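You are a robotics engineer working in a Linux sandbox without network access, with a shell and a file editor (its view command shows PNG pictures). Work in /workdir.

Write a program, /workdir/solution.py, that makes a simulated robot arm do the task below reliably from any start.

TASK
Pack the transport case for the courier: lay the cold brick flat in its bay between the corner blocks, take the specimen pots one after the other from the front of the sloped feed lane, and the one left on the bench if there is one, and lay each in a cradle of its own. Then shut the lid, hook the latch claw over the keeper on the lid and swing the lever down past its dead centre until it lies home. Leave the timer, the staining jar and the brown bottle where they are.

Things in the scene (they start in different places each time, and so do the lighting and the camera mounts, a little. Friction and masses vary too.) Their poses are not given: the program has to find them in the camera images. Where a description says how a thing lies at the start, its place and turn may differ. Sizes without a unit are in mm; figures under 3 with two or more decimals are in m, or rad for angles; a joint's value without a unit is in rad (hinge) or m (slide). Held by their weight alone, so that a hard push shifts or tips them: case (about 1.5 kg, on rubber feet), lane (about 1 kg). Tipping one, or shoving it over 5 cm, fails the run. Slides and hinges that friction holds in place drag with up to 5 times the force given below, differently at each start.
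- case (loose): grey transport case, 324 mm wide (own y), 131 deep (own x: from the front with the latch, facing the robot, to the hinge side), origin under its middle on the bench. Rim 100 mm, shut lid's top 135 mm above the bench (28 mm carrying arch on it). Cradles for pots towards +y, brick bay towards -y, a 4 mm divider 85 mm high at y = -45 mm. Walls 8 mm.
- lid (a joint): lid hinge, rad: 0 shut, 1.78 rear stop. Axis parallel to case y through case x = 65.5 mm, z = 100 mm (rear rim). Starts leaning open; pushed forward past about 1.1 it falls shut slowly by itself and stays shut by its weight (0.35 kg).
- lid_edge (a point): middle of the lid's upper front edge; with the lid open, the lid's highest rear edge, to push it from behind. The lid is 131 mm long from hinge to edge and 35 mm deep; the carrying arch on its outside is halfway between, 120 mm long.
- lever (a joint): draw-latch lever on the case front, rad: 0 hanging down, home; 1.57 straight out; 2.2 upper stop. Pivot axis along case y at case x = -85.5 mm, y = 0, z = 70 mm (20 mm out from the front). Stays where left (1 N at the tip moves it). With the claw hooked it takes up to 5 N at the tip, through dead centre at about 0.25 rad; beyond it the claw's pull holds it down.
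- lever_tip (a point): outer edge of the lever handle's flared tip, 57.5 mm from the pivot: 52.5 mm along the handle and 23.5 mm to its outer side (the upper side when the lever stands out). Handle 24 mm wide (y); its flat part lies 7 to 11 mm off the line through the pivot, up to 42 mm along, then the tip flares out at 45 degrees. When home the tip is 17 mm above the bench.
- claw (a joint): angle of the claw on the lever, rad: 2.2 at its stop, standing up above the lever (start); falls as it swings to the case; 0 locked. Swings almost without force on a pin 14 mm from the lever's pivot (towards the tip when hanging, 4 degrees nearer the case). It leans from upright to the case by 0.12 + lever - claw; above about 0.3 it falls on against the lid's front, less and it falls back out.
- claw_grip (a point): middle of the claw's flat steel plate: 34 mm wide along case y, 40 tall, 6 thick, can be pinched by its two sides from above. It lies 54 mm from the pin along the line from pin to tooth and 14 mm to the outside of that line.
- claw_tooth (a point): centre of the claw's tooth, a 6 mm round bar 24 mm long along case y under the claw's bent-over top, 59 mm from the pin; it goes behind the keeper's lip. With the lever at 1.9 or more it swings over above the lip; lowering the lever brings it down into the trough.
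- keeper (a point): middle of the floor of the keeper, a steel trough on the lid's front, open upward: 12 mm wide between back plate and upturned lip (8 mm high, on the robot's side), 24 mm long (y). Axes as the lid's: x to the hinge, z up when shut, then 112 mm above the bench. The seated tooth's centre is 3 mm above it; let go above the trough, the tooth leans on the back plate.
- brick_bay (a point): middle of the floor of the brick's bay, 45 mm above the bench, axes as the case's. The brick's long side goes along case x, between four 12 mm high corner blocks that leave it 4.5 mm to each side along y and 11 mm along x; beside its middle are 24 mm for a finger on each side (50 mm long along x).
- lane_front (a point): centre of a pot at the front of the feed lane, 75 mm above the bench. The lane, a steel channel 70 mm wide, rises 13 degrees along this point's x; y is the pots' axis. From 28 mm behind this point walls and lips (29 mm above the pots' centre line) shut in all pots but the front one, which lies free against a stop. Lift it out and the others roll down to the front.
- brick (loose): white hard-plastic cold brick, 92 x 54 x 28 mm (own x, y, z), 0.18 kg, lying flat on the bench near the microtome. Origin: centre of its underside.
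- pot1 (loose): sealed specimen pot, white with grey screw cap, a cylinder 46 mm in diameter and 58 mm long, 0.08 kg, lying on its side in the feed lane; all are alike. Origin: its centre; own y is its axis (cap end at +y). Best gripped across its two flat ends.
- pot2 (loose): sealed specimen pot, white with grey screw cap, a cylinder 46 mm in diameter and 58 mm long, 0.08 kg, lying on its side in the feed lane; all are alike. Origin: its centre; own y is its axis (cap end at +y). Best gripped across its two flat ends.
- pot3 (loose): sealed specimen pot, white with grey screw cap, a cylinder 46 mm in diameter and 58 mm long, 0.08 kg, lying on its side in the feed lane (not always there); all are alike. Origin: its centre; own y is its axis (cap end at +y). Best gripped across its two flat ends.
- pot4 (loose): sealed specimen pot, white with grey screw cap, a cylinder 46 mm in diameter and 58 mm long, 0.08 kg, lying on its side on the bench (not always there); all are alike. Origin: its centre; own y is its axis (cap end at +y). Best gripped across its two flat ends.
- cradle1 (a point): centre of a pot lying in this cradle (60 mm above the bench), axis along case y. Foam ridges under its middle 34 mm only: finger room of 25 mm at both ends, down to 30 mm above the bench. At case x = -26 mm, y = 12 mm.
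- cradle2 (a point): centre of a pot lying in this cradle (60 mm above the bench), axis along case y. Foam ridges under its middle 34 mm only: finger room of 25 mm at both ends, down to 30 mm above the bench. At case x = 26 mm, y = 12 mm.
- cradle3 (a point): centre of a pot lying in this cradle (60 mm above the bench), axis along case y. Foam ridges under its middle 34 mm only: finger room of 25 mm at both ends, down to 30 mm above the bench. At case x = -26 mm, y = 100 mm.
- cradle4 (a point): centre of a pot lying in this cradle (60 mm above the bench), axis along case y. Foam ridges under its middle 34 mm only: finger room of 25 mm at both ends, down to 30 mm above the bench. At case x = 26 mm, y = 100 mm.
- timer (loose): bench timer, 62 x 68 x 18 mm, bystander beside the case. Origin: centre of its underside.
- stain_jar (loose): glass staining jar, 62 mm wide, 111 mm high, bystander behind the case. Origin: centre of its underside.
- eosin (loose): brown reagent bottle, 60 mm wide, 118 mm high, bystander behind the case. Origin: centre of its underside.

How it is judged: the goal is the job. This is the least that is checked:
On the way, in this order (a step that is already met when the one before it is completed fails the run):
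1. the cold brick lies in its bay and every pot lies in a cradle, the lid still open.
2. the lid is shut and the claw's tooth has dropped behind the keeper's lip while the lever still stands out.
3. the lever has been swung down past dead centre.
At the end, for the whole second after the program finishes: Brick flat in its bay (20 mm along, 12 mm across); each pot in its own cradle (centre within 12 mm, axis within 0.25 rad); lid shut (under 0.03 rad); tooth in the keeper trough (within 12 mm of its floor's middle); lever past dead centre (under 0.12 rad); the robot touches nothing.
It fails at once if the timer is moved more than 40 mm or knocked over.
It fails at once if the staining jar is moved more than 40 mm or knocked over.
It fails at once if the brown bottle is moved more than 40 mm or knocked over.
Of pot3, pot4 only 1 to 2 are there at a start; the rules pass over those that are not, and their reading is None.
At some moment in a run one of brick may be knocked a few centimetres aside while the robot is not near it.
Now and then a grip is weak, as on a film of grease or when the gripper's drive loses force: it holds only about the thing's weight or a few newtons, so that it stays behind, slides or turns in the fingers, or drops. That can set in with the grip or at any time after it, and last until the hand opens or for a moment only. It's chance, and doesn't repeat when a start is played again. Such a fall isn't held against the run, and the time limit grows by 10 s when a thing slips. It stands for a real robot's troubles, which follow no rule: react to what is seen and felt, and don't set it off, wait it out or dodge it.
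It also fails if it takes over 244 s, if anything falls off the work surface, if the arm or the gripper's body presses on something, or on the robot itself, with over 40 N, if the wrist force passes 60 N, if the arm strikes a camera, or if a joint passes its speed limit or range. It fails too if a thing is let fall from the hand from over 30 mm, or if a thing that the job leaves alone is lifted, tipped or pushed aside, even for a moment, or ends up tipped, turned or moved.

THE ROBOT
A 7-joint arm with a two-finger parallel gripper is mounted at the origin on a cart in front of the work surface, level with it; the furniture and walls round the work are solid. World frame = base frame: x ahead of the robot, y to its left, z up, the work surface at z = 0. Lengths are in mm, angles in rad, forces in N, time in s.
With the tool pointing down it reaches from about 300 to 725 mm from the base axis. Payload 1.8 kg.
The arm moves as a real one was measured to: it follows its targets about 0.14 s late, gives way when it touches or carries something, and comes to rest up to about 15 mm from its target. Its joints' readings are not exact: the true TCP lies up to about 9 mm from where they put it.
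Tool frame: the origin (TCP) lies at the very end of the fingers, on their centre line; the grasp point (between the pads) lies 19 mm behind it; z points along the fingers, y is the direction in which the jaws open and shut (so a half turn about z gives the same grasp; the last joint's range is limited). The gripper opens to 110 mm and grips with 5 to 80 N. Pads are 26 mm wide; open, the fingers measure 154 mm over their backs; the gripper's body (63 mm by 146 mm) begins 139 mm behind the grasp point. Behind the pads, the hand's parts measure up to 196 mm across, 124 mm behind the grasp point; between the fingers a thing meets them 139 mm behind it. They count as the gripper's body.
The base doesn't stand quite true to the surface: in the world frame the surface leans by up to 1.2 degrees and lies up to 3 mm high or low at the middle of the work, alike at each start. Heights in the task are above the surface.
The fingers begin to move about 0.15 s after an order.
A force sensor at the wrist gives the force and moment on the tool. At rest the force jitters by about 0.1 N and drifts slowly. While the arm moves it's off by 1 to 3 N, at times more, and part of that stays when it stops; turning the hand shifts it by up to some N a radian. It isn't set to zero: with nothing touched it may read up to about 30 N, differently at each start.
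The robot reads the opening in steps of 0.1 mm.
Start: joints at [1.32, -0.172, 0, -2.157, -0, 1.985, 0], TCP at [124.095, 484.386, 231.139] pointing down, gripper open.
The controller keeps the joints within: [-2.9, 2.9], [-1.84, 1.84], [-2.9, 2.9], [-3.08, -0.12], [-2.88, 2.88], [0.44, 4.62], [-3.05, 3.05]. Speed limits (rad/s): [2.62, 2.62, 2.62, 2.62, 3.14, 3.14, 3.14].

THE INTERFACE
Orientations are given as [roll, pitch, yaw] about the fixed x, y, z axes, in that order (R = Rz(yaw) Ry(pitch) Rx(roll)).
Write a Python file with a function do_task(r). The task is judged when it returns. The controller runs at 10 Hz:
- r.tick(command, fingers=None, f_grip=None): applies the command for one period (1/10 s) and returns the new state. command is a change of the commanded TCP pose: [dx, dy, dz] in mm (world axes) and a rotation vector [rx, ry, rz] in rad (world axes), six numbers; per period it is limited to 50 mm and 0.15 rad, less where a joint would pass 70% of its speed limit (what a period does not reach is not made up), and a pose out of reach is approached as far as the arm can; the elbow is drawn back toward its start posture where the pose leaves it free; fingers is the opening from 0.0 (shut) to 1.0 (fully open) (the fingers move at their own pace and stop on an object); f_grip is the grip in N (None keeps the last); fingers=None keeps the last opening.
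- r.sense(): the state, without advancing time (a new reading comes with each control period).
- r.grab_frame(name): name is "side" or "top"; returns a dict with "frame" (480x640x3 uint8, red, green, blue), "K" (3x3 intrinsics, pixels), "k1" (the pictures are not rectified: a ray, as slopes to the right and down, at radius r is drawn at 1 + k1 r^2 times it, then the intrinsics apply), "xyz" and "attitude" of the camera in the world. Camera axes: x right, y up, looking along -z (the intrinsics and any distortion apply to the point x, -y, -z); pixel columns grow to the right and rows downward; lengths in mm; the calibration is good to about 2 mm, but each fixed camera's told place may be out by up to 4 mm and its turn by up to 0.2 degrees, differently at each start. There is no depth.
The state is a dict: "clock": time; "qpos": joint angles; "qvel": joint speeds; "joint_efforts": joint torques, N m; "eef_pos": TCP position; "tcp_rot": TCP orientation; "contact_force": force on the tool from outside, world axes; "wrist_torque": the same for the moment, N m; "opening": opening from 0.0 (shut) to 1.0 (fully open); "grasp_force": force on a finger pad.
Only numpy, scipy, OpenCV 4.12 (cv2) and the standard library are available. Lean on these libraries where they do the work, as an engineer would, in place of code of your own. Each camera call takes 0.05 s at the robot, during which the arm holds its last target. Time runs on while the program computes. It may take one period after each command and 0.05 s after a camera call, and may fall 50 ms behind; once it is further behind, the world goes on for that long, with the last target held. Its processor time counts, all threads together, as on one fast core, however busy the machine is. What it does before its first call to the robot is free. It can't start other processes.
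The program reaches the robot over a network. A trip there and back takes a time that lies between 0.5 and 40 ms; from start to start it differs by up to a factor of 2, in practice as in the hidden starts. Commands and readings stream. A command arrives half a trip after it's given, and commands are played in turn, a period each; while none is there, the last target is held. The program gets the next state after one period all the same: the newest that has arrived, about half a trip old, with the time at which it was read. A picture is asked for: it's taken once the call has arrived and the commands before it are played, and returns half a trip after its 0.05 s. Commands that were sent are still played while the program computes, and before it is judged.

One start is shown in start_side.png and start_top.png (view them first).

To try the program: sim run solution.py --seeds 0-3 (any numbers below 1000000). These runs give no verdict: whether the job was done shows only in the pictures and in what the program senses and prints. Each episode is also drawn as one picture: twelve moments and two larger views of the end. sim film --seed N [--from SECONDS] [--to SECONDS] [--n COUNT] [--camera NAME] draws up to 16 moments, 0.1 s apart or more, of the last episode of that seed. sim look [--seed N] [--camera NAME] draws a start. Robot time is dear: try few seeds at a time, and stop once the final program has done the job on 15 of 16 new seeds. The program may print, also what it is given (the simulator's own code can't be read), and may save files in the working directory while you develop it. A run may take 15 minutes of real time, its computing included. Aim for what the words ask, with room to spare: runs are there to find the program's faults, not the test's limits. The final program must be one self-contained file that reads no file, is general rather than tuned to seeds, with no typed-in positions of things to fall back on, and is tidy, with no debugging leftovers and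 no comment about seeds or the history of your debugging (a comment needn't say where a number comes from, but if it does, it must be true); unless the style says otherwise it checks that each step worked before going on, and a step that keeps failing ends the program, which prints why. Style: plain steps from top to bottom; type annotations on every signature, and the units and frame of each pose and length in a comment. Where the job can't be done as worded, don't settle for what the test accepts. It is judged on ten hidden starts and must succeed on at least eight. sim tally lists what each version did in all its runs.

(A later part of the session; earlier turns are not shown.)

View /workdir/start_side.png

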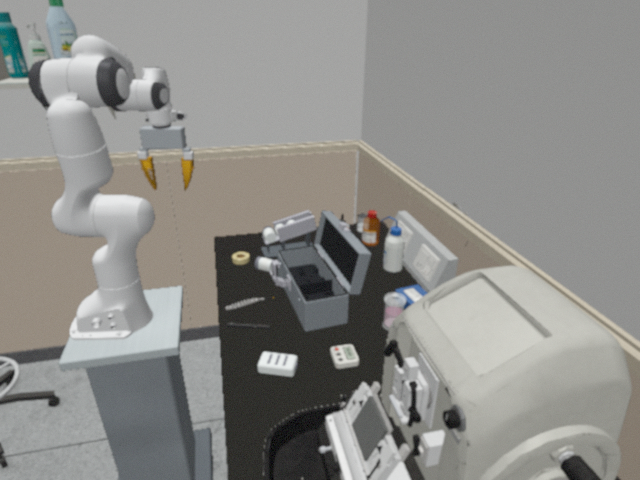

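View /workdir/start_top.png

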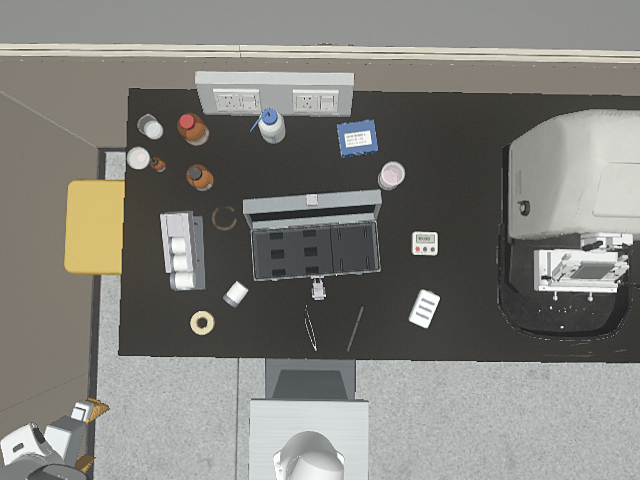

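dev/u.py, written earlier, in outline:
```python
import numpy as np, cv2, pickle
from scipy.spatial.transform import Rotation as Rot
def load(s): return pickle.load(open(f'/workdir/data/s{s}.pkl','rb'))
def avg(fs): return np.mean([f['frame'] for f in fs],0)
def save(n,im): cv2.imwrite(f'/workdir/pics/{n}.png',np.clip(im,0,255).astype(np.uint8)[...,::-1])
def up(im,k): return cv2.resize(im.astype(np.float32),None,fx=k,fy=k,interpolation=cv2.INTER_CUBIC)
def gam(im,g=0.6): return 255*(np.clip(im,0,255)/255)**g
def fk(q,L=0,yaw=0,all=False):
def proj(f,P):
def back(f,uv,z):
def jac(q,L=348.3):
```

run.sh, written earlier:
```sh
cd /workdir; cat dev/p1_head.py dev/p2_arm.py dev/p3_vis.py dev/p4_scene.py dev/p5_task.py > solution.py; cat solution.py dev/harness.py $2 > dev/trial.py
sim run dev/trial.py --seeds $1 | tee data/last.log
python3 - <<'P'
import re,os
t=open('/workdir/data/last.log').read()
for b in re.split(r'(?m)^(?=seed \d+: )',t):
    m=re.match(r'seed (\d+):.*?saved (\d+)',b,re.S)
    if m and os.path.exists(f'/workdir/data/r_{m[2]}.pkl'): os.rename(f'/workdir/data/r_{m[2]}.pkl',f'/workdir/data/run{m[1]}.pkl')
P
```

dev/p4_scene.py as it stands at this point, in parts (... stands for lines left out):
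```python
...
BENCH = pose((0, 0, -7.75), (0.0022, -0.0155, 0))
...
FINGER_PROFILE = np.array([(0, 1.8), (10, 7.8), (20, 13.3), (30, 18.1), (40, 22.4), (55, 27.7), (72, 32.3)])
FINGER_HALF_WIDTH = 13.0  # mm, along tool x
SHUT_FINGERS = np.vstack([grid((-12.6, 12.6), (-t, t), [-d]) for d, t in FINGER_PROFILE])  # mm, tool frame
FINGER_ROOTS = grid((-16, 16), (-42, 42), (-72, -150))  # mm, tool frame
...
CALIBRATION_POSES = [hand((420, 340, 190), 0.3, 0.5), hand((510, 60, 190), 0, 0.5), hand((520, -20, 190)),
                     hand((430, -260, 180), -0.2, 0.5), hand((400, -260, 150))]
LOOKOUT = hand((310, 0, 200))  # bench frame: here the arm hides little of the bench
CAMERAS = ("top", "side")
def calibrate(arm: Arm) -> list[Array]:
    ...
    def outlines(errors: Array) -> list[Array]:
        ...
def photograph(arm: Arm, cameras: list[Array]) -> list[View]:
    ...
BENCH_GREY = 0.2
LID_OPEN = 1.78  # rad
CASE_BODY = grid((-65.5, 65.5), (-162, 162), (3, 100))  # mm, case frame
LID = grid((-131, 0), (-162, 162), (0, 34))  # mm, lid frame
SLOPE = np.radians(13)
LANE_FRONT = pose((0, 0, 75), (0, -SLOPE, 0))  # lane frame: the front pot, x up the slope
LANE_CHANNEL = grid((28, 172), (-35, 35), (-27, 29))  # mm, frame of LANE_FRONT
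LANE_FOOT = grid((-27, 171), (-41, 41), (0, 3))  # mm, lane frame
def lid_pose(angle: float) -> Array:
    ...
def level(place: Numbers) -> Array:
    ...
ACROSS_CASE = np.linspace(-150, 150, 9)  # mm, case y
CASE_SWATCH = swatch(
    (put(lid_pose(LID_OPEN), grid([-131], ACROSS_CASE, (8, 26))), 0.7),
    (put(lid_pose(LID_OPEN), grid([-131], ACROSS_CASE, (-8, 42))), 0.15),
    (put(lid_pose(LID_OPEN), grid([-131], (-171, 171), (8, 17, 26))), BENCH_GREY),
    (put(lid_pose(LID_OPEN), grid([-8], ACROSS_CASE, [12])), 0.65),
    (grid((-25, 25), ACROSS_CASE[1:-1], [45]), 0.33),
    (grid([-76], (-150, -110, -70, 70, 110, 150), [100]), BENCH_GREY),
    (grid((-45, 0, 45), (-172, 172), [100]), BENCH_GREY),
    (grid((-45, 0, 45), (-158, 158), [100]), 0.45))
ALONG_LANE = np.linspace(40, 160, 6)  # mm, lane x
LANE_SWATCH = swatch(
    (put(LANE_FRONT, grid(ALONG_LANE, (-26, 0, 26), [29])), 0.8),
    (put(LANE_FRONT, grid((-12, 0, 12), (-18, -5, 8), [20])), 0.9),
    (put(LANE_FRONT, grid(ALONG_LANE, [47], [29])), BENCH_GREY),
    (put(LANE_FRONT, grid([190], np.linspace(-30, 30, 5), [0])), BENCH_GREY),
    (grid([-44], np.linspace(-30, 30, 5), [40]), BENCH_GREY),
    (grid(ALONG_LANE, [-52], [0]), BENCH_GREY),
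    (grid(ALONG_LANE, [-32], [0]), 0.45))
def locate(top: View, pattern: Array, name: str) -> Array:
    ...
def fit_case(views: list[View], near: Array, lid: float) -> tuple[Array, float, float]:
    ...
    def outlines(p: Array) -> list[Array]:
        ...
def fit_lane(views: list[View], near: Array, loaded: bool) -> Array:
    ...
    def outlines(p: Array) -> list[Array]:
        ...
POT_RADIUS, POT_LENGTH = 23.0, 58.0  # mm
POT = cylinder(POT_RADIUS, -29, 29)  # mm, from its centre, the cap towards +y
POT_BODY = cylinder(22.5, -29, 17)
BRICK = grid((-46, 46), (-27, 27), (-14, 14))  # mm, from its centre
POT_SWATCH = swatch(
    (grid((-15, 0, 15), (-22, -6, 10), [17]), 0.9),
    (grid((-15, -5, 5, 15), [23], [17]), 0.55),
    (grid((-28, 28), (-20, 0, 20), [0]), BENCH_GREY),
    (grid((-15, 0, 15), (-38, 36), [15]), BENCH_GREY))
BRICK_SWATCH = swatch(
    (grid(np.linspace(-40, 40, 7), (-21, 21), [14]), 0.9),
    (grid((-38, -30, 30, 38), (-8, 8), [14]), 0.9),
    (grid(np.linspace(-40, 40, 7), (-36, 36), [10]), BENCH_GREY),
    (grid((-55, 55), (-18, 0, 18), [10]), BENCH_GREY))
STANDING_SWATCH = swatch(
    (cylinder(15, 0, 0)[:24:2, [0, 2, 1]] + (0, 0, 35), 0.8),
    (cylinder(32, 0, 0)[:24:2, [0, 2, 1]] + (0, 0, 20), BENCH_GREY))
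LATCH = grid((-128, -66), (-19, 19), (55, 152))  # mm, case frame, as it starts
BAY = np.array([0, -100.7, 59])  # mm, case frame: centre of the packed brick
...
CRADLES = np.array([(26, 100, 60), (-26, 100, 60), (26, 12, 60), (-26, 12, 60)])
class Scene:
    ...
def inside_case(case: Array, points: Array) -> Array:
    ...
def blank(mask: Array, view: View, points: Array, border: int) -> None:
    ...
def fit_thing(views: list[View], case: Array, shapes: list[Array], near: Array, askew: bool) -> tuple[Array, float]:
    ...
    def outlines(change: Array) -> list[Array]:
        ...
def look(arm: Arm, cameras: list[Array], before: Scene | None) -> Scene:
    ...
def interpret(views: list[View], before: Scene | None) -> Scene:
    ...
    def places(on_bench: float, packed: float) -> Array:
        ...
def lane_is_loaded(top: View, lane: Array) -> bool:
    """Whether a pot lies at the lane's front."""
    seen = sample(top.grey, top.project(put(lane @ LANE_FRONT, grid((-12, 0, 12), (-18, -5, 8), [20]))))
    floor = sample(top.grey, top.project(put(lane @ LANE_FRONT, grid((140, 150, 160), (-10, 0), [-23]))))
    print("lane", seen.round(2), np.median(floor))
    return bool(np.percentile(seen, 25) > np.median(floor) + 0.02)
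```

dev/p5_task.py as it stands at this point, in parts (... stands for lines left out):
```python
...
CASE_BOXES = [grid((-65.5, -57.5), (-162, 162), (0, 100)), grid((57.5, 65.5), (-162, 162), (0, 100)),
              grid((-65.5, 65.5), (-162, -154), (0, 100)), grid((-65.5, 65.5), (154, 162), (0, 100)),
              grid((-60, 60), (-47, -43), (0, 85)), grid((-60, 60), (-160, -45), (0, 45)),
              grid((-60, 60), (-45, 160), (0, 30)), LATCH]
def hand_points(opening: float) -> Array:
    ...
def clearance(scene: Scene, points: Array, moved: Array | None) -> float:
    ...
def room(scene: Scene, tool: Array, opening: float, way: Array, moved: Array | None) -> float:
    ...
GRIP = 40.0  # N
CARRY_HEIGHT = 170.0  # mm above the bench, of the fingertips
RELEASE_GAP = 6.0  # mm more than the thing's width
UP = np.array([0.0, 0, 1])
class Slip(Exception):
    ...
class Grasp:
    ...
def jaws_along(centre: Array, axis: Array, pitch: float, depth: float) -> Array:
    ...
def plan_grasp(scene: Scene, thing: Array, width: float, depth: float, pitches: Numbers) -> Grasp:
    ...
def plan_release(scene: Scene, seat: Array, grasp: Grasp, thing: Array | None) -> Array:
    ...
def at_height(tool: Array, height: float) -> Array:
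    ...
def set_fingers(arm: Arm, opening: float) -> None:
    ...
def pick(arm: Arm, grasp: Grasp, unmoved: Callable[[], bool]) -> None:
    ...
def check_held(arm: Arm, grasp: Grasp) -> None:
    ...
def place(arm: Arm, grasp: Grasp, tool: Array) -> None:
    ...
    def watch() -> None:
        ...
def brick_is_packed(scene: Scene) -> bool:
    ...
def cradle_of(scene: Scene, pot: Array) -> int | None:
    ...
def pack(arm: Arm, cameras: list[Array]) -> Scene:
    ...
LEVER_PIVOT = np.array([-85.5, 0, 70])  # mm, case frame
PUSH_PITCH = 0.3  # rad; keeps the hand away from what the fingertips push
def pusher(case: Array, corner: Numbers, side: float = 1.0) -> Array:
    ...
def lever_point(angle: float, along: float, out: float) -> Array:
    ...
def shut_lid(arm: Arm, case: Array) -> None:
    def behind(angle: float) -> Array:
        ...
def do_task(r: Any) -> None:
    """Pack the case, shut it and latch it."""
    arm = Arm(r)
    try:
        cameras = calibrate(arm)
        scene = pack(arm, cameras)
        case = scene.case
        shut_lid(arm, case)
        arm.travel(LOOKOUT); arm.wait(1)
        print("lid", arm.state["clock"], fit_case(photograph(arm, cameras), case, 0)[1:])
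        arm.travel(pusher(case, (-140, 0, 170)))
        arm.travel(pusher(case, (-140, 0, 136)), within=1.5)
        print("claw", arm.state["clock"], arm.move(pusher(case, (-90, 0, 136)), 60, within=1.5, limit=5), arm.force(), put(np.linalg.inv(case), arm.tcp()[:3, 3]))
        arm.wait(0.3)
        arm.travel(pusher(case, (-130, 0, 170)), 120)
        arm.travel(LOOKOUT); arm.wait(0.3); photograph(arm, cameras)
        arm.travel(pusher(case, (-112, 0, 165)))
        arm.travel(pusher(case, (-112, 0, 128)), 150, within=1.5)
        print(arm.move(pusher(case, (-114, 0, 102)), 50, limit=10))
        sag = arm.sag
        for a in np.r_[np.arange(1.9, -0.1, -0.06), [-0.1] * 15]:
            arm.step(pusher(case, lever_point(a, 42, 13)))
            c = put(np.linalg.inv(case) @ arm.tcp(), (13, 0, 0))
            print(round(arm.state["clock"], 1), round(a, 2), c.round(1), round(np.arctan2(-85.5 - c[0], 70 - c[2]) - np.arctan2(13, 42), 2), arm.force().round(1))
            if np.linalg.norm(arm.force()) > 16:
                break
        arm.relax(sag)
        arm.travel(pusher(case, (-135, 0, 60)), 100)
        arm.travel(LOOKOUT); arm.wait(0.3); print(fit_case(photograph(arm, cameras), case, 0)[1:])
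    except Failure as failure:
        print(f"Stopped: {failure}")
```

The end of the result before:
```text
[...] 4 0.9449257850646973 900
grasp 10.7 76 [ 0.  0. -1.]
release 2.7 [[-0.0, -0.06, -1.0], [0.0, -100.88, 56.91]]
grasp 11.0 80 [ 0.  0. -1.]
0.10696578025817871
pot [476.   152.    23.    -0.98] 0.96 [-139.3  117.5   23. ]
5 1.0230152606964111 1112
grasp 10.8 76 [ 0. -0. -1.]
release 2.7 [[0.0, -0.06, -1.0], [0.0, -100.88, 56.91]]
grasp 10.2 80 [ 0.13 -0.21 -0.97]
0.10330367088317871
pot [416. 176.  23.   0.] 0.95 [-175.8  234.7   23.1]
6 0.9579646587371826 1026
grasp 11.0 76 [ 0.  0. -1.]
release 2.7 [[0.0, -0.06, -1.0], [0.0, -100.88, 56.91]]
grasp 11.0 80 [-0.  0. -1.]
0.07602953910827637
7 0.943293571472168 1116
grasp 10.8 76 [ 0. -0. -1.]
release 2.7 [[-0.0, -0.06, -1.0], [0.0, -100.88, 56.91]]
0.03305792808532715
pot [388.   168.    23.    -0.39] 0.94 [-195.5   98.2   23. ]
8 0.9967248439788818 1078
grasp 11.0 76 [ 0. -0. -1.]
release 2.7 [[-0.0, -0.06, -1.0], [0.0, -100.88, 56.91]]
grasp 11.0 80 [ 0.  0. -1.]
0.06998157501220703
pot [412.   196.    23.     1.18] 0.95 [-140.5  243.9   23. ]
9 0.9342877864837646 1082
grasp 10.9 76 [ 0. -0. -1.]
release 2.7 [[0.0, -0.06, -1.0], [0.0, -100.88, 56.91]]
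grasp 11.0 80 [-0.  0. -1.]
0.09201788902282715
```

```bash
cd /workdir; bash dev/run.sh 1-1
```

```text
seed 1: ran (71.84 s, 1.9 s of it while the program computed)
  peaks (forces smoothed over 0.04 s; joint_speed as a share of its limit): {'wrist_N': 16.37, 'joint_speed': 0.53}
  printed:
    pot [428.   180.    23.     1.18] 0.96 [-148.6  145.3   23. ]
    brick [-231.2 -300.1   14.1] case [594.3  53.5] 0.108 lane [468.1 339.9] 0.012
    grasp 11.0 76 [-0. -0. -1.]
    release 2.7 [[-0.0, -0.06, -1.0], [-0.0, -100.88, 56.91]]
    gripped 20.9 51.501900452488684 40.000726506114006 [-0.16  0.26  0.93 -0.   -0.    0.  ]
    placed 26.7 True [-0.    0.3  -0.18  0.   -0.   -0.  ] [-0.9  0.1  0.3]
    lane [0.75 0.76 0.73 0.89 0.9  0.9  0.87 0.9  0.91] 0.75677025
    pot [428.   180.    23.     1.18] 0.96 [-148.6  145.3   23. ]
    brick [  -1.  -102.1   58.8] case [594.4  53.5] 0.108 lane [468.5 339.8] 0.013
    grasp 10.2 80.0 [ 0.09  0.23 -0.97]
    release 4.1 [[0.0, 0.1, -1.0], [26.0, 97.9, 52.54]]
    gripped 37.1 56.351855203619905 39.50933330606475 [-0.97 -0.22  0.73  0.   -0.    0.  ]
    placed 43.9 True [-0.67 -0.01 -0.74  0.    0.    0.  ] [-0.2 -0.9 -0.2]
    lane [0.76 0.77 0.74 0.89 0.9  0.9  0.87 0.9  0.91] 0.75740075
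    pot [608.  156.   60.    0.2] 0.95 [25.7 99.1 60. ]
    brick [ -11.  -105.4   58.8] case [594.4  53.5] 0.107 lane [468.4 339.8] 0.013
    lid True [-0.3 -1.   0.3]
    lid True [ 0.4  1.2 -0.2]
    lid True [-0.5 -0.5  0.3]
    lid 57.3833 (np.float64(-0.07500595619600861), np.float64(0.7202023988005997))
    claw 60.175 True [0.41922186 0.21159422 0.37745873] [-101.84050292   -0.37659668  130.94149094]
    False
    67.7 1.9 [-111.3   -0.2  115.5] 2.33 [-4.5 -0.3  7.6]
    67.8 1.84 [-112.2   -0.1  113.6] 2.29 [-7.1 -1.  12.6]
    67.9 1.78 [-116.6   -0.2  109.1] 2.17 [-8.6 -1.6 13.8]
    (np.float64(-0.07854591921233704), np.float64(0.701602323838081))
    saved 495082
seed 1 drawn, picture: /workdir/pics/film_17_1.png
1 run
```

View /workdir/pics/film_17_1.png

```bash
cd /workdir/dev; cat > show.py <<'E'
import sys
from u import *
D=pickle.load(open(f'../data/run{sys.argv[1]}.pkl','rb'));F=D['frames'][8:]
G=[]
for t,n,f in F:
    if G and t-G[-1][0]<.6: G[-1][1].setdefault(n,[]).append(f)
    else: G.append((t,{n:[f]}))
G=[g for g in G if len(g[1])==2]
sel=[int(a) for a in sys.argv[2:]] or range(len(G))
print([round(g[0],1) for g in G])
ims=[]
for i in sel:
    t,g=G[i];k=3 if len(sel)<=3 else 1.6
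    im=np.hstack([up(avg(g['top'])[160:350,115:465],k),up(avg(g['side'])[200:390,215:405],k)]);cv2.putText(im,'%d: %.1f'%(i,t),(5,20),0,.6,(255,255,0));ims.append(im)
if len(sel)>3:
    ims+=[ims[0]*0]*(len(ims)%2);ims=[np.hstack(ims[i:i+2]) for i in range(0,len(ims),2)]
save('show',np.vstack(ims))
E
python3 show.py 1 1 3 4
```

View /workdir/pics/show.png

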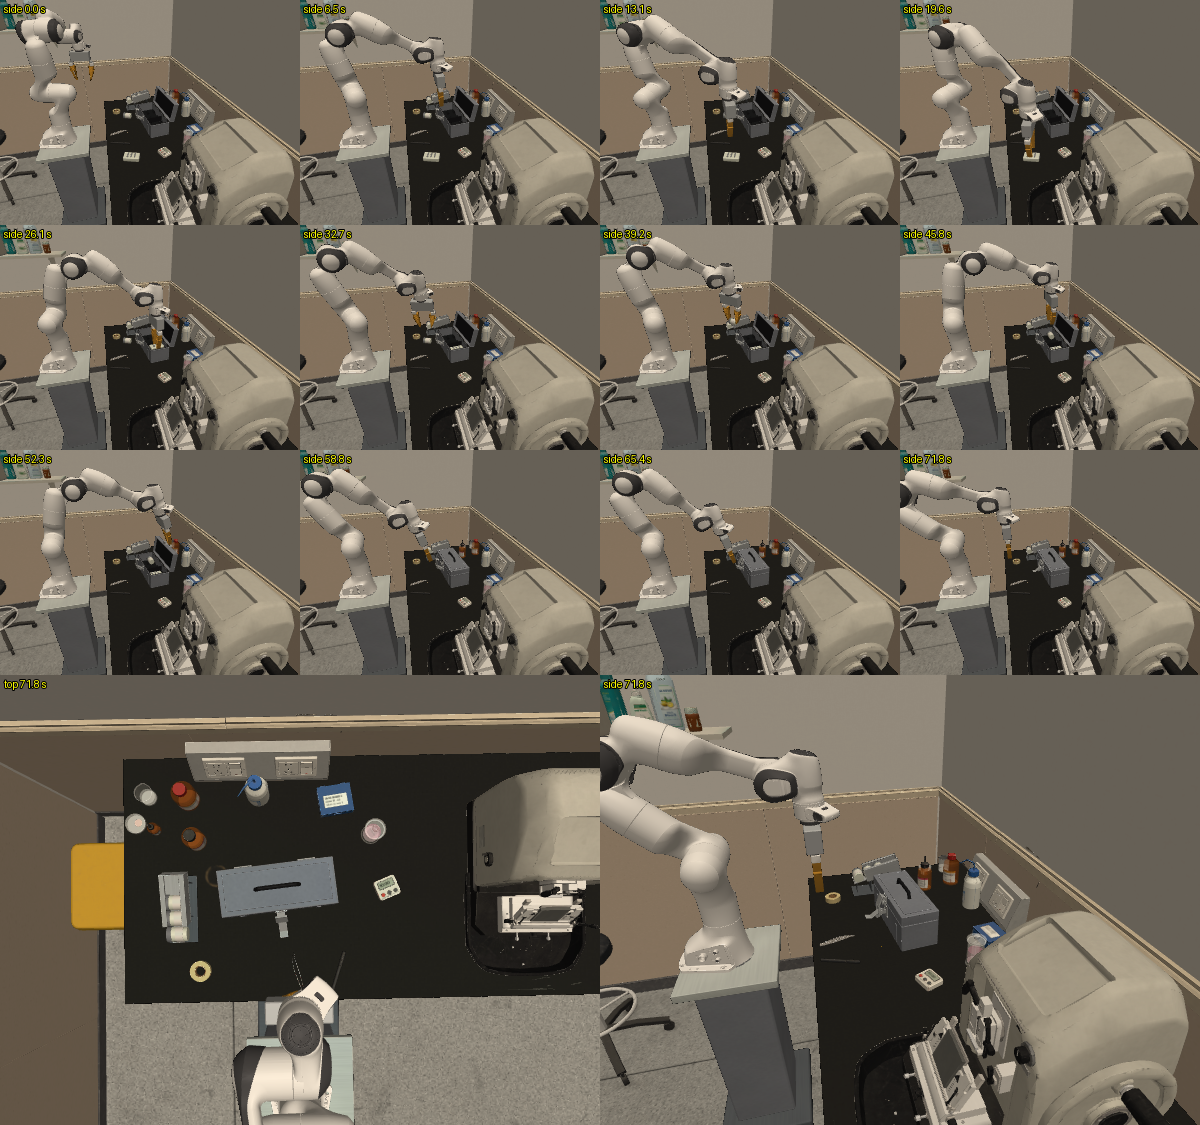

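```text
[15.3, 30.1, 47.6, 57.4, 63.8, 70.3]
```

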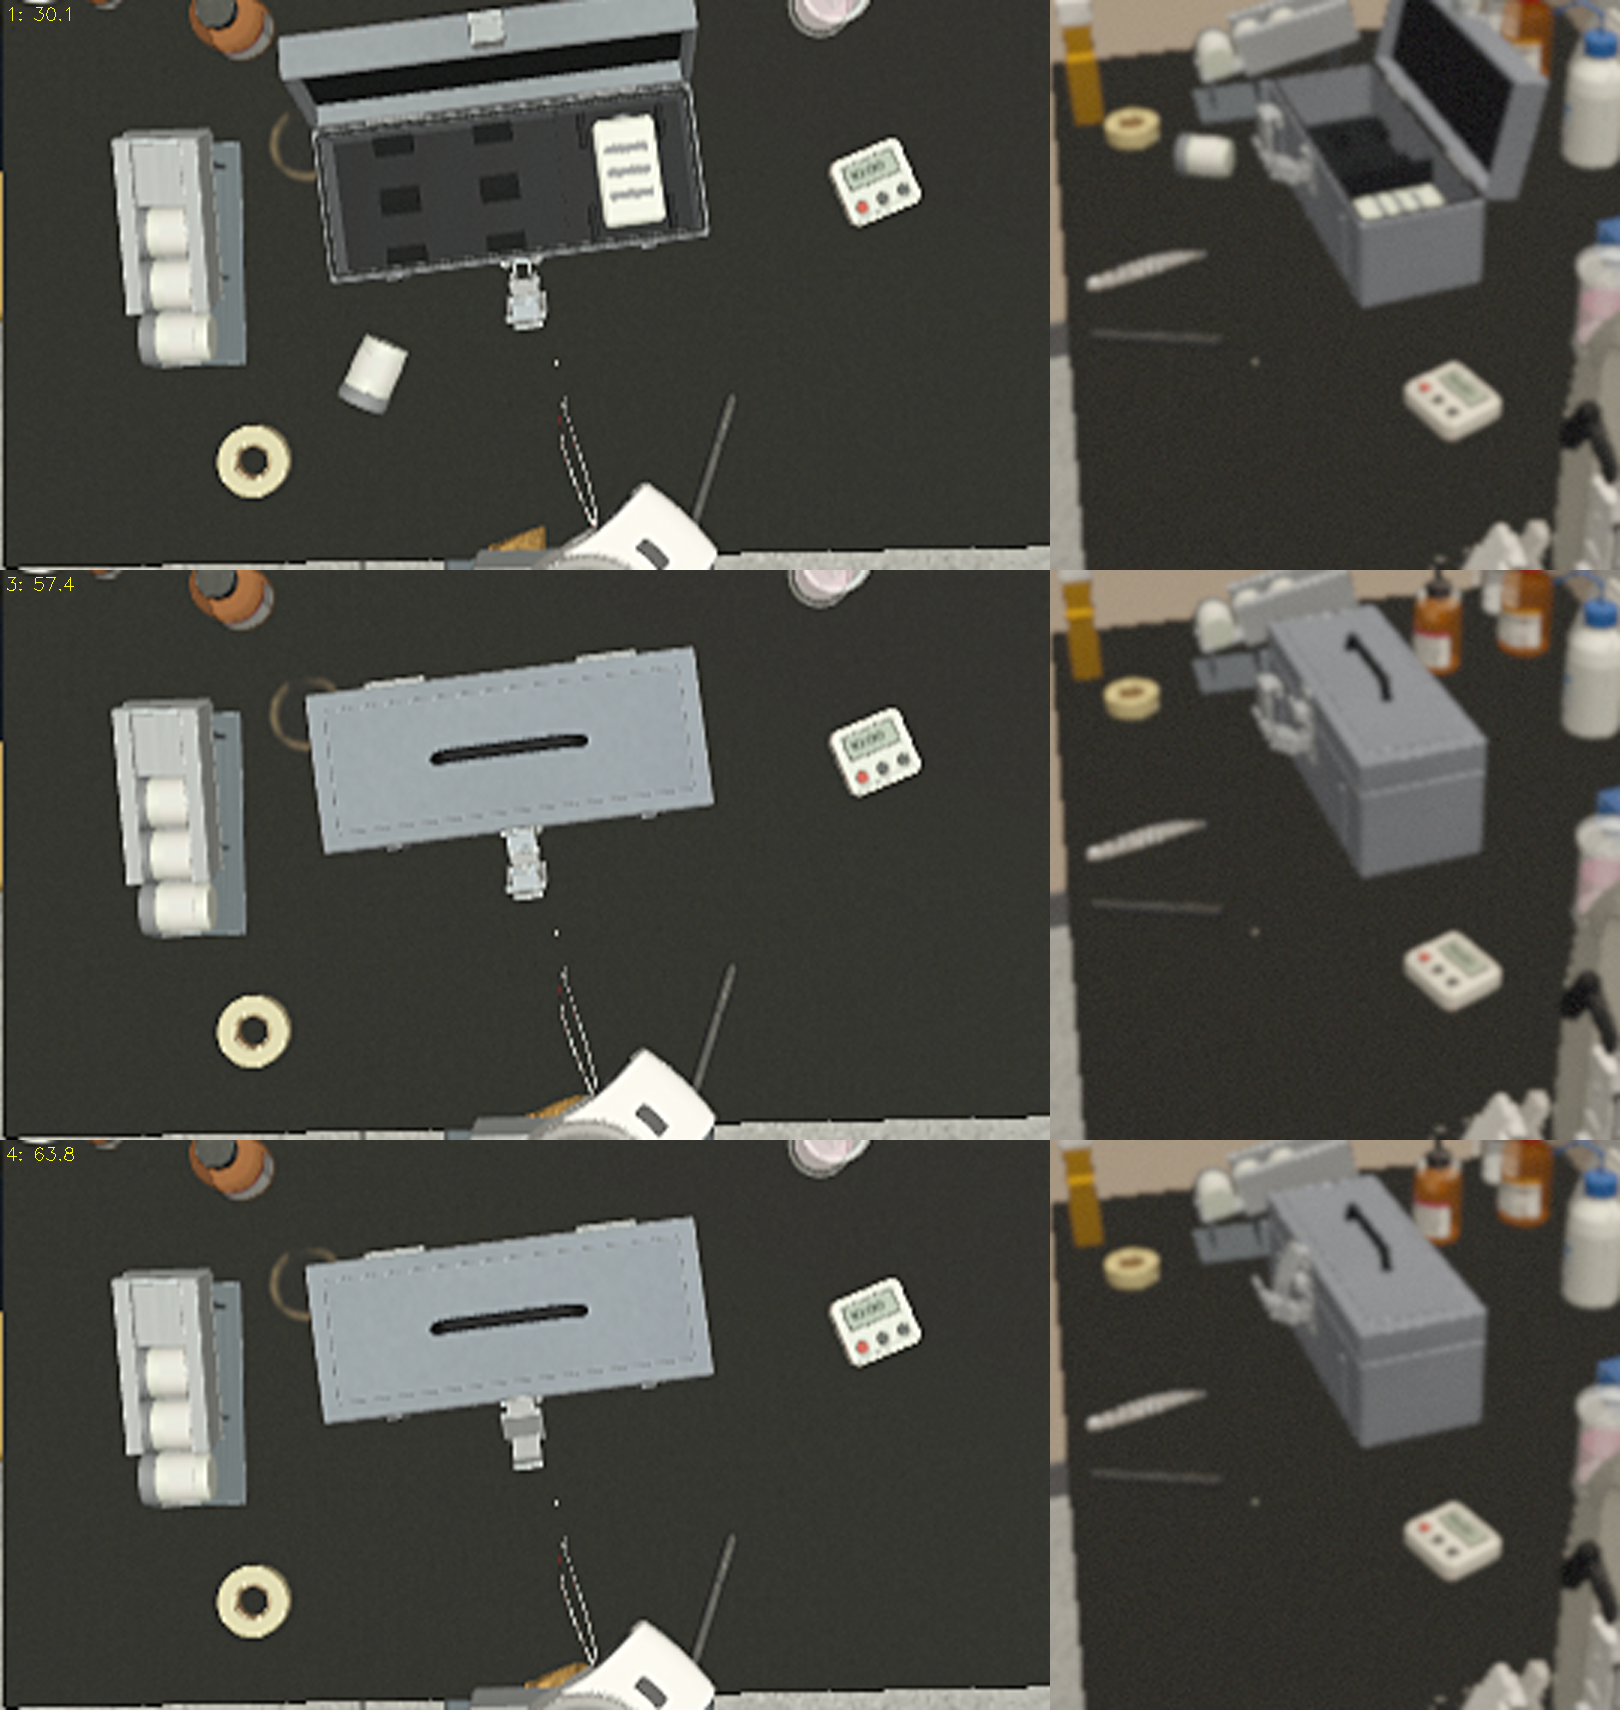

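```bash
cd /workdir; python3 - <<'E'
s=open('dev/p4_scene.py').read()
s=s.replace("return bool(np.percentile(seen, 25) > np.median(floor) + 0.02)","return bool(np.median(seen) > np.median(floor) + 0.03)")
open('dev/p4_scene.py','w').write(s)
s=open('dev/p5_task.py').read()
a=s.index("        arm.travel(pusher(case, (-112, 0, 165)))");b=s.index("        arm.relax(sag)\n        arm.travel(pusher(case, (-135")
s=s[:a]+'''        def on_lever(a):
            if a > 1.085:
                return case @ hand(lever_point(a, 52.5, 23.5), pitch=np.interp(a, (1.085, 1.9), (0.3, -0.2)))
            return pusher(case, lever_point(a, 43.3, 14.3))
        arm.travel(at_height(on_lever(2.05), 170))
        arm.travel(shifted(on_lever(2.05), UP * 8), 150, within=1.5)
        arm.travel(on_lever(2.05), 50)
        sag = arm.sag
        for a in np.r_[np.arange(2.05, -0.1, -0.05), [-0.1] * 15]:
            arm.step(on_lever(a))
            c = put(np.linalg.inv(case) @ arm.tcp(), (13, 0, 0))
            print(round(arm.state["clock"], 1), round(a, 2), c.round(1), round(np.arctan2(-85.5 - c[0], 70 - c[2]) - np.arctan2(14.3, 43.3), 2), arm.force().round(1))
            if np.linalg.norm(arm.force()) > 16:
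                break
'''+s[b:]
s=s.replace("arm.travel(LOOKOUT); arm.wait(0.3); print(fit_case","arm.travel(LOOKOUT); arm.wait(0.3); print(fit_case")
open('dev/p5_task.py','w').write(s)
E
bash dev/run.sh 2-2; cd dev; python3 show.py 2
```

View /workdir/pics/show.png

```text
seed 2: ran (105.22 s, 2.41 s of it while the program computed)
  peaks (forces smoothed over 0.04 s; joint_speed as a share of its limit): {'wrist_N': 9.15, 'joint_speed': 0.58}
  printed:
    pot [440.   176.    23.     0.59] 0.95 [-143.2  231.7   23. ]
    brick [-139.7 -251.4   14. ] case [560.1 -68. ] -0.098 lane [451.2 391.1] 0.109
    grasp 11.0 76 [-0. -0. -1.]
    release 2.7 [[0.0, -0.06, -1.0], [0.0, -100.88, 56.91]]
    gripped 20.7 51.501900452488684 39.99785865623835 [-0.11  0.08  0.85 -0.   -0.    0.  ]
    placed 25.7 True [-0.01  0.09 -0.05 -0.   -0.   -0.  ] [0.4 0.4 0.3]
    lane [0.69 0.72 0.75 0.92 0.88 0.95 0.87 0.89 0.96] 0.7933401
    pot [440.   176.    23.     0.59] 0.95 [-143.2  231.8   23. ]
    brick [   0.3 -101.7   58.8] case [560. -68.] -0.098 lane [451.2 391.1] 0.108
    release 4.1 [[0.0, 0.1, -1.0], [26.0, 97.9, 52.54]]
    gripped 35.7 55.65900452488688 39.99833267615031 [-0.16 -0.29  0.68  0.   -0.    0.  ]
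    placed 41.9 True [ 0.19  0.71 -0.02  0.   -0.    0.  ] [-0.1  0.4  0.7]
    lane [0.76 0.74 0.76 0.93 0.89 0.95 0.87 0.88 0.97] 0.794814
    pot [440.   176.    23.     0.59] 0.95 [-142.9  232.    23. ]
    pot [596.   24.   60.   -0.2] 0.94 [26.7 97.6 60. ]
    brick [  11.9 -106.1   58.8] case [560.2 -68.1] -0.096 lane [451.  391.1] 0.108
    release 4.1 [[-0.0, 0.1, -1.0], [-26.0, 97.9, 52.54]]
    gripped 52.0 55.65900452488688 39.997517734434496 [-0.28 -0.13  0.87  0.   -0.    0.  ]
    placed 57.7 True [-0.    0.06  0.07 -0.   -0.    0.  ] [0.7 0.7 0.1]
    lane [0.65 0.63 0.42 0.8  0.81 0.42 0.8  0.8  0.42] 0.79541737
    pot [440.   176.    23.     0.59] 0.95 [-142.9  232.    23. ]
    pot [544.   32.   60.   -0.2] 0.94 [-26.2  97.9  60. ]
    pot [596.   24.   60.   -0.2] 0.94 [26.7 97.6 60. ]
    brick [  11.9 -106.    58.8] case [560.2 -68.1] -0.097 lane [451.2 391.3] 0.107
    grasp 11.0 80.0 [-0.  0. -1.]
    release 3.9 [[0.0, -0.0, -1.0], [26.0, 13.5, 51.0]]
    gripped 65.6 55.774479638009055 39.98194748595324 [-0.04 -0.21  0.94  0.   -0.   -0.  ]
    placed 72.1 True [-1.3  -0.35 -0.99 -0.    0.    0.  ] [ 1.8 -1.2  1.8]
    lane [0.67 0.65 0.42 0.8  0.8  0.42 0.8  0.8  0.42] 0.7938131
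    pot [588.  -56.   60.   -0.2] 0.95 [26.6 13.8 59.9]
    pot [544.   32.   60.   -0.2] 0.94 [-26.3  97.9  60. ]
    pot [596.   24.   60.   -0.2] 0.94 [26.7 97.5 59.9]
    brick [  11.9 -106.1   58.8] case [560.2 -68.1] -0.097 lane [451.2 391.3] 0.107
    lid True [ 1.8 -1.7  0.9]
    lid True [-0.2  1.  -0.2]
    lid True [-1.3  0.  -0.3]
    lid 85.025 (np.float64(-0.011041976681694678), np.float64(0.8731697665215671))
    claw 87.675 True [0.50782761 0.10381003 0.22496585] [-101.22964557   -0.59902582  131.66839017]
    95.7 2.05 [-106.6    0.7  114.4] 2.38 [ 0.2 -0.6  3.4]
    95.8 2.0 [-106.6    0.7  114.3] 2.38 [-0.3 -0.4  3.9]
    95.9 1.95 [-106.5    0.7  114.3] 2.38 [-0.3  0.1  4.5]
    96.0 1.9 [-107.     0.7  113.6] 2.36 [-0.1  0.1  5.5]
    96.1 1.85 [-108.4    0.6  112.1] 2.32 [-0.6  0.2  6.5]
    96.2 1.8 [-109.8    0.3  109.3] 2.27 [-0.9 -0.3  6.6]
    96.3 1.75 [-111.7    0.1  106.2] 2.2 [-0.9  0.   6.2]
    96.4 1.7 [-113.6   -0.1  103.5] 2.12 [-1.9  0.7  5.2]
    96.5 1.65 [-115.7   -0.   101.3] 2.06 [-2.1  0.9  5.3]
    96.6 1.6 [-117.3   -0.    99.3] 2.0 [-1.4  1.2  4.8]
    96.7 1.55 [-119.    -0.1   97. ] 1.93 [-2.5  0.8  4.7]
    96.8 1.5 [-120.6   -0.1   94.4] 1.86 [-1.4  0.1  4.9]
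    96.9 1.45 [-122.1   -0.1   91.4] 1.78 [-1.8  0.   4.5]
    97.0 1.4 [-123.4   -0.1   88.4] 1.7 [-1.1 -0.2  2.8]
    97.1 1.35 [-124.5   -0.    85.5] 1.63 [-1.5  0.4  3.7]
    97.2 1.3 [-125.3   -0.    82.8] 1.56 [-1.8 -0.1  4.1]
    97.3 1.25 [-125.9    0.    80.3] 1.5 [-1.1 -0.7  3.1]
    97.4 1.2 [-126.3    0.1   77.9] 1.44 [-2.2 -1.   3. ]
    97.5 1.15 [-126.6    0.2   75.6] 1.39 [-1.8 -0.2  2.4]
    97.6 1.1 [-126.8    0.2   73.2] 1.33 [-1.2 -0.6  2.9]
    97.7 1.05 [-127.1    0.    70.6] 1.27 [-1.3 -1.1  2.3]
    97.8 1.0 [-127.6   -0.1   67.4] 1.19 [-0.9 -0.   2.6]
    97.9 0.95 [-127.9   -0.1   64.6] 1.13 [-0.6  0.3  2.3]
    98.0 0.9 [-127.5   -0.4   62.4] 1.07 [0.  1.  2.9]
    98.1 0.85 [-127.2   -0.7   59.9] 1.02 [-0.3  0.5  2.9]
    98.2 0.8 [-126.8   -1.2   57.2] 0.95 [-0.4  0.8  3.3]
    98.3 0.75 [-126.3   -1.8   54.2] 0.88 [0.2 1.3 3.2]
    98.4 0.7 [-125.2   -1.9   51.4] 0.81 [0.4 0.5 2.8]
    98.5 0.65 [-124.1   -1.7   48.8] 0.75 [-0.6  0.9  4.1]
    98.6 0.6 [-122.8   -1.7   46.3] 0.69 [-0.7  0.7  3.4]
    98.7 0.55 [-121.5   -1.7   44.1] 0.63 [-0.7  0.3  3.5]
    98.8 0.5 [-120.1   -1.6   42.1] 0.57 [-1.   0.2  4. ]
    98.9 0.45 [-118.8   -1.6   40.3] 0.52 [-0.9 -0.2  4.4]
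    99.0 0.4 [-117.4   -1.5   38.7] 0.48 [-1.  -0.   4.2]
    99.1 0.35 [-116.1   -1.5   37.1] 0.43 [-1.1  0.3  4.2]
    99.2 0.3 [-114.6   -1.5   35.6] 0.38 [-1.4 -0.3  4.7]
    99.3 0.25 [-113.1   -1.5   34.1] 0.34 [-1.8 -0.6  4.9]
    99.4 0.2 [-111.4   -1.4   32.6] 0.29 [-2.3 -0.   4.7]
    99.5 0.15 [-109.5   -1.4   31.2] 0.24 [-2.1 -0.2  4. ]
    99.6 0.1 [-107.6   -1.4   29.8] 0.18 [-2.2 -0.6  4.4]
    99.7 0.05 [-105.6   -1.3   28.5] 0.13 [-2.3 -0.2  4. ]
    99.8 -0.0 [-103.5   -1.2   27.3] 0.08 [-1.9 -1.1  4. ]
    99.9 -0.05 [-101.4   -1.2   26.3] 0.03 [-2.2 -1.   4.2]
    100.0 -0.1 [-99.5  -1.1  25.3] -0.02 [-2.2 -0.9  4.4]
    100.1 -0.1 [-98.   -1.1  24.6] -0.05 [-4.1 -1.1  7.1]
    100.2 -0.1 [-98.   -1.1  24.5] -0.05 [-4.8 -0.7  7.6]
    100.3 -0.1 [-98.   -1.1  24.5] -0.05 [-5.2 -0.6  7.2]
    100.4 -0.1 [-98.   -1.1  24.5] -0.05 [-5.  -0.6  7.3]
    100.5 -0.1 [-98.   -1.1  24.5] -0.05 [-4.9 -0.5  7.6]
    100.6 -0.1 [-97.9  -1.1  24.5] -0.05 [-5.  -0.6  7.1]
    100.7 -0.1 [-97.9  -1.1  24.5] -0.05 [-5.1 -0.8  7.2]
    100.8 -0.1 [-97.9  -1.1  24.5] -0.05 [-5.3 -0.9  7.2]
    100.9 -0.1 [-97.9  -1.1  24.5] -0.05 [-5.2 -0.6  7.1]
    101.0 -0.1 [-97.8  -1.1  24.6] -0.05 [-5.4 -0.7  7.1]
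    101.1 -0.1 [-97.8  -1.1  24.6] -0.05 [-5.7 -0.8  7. ]
    101.2 -0.1 [-97.8  -1.1  24.6] -0.05 [-5.6 -0.8  6.8]
    101.3 -0.1 [-97.8  -1.1  24.6] -0.06 [-5.9 -1.   7. ]
    101.4 -0.1 [-97.7  -1.1  24.6] -0.06 [-5.6 -1.   6.9]
    (np.float64(-0.010088543445103949), np.float64(0.8694103680253265))
    saved 479300
seed 2 drawn, picture: /workdir/pics/film_18_2.png
1 run
[15.3, 29.1, 45.3, 60.9, 75.5, 85.1, 92.4, 103.7]
```

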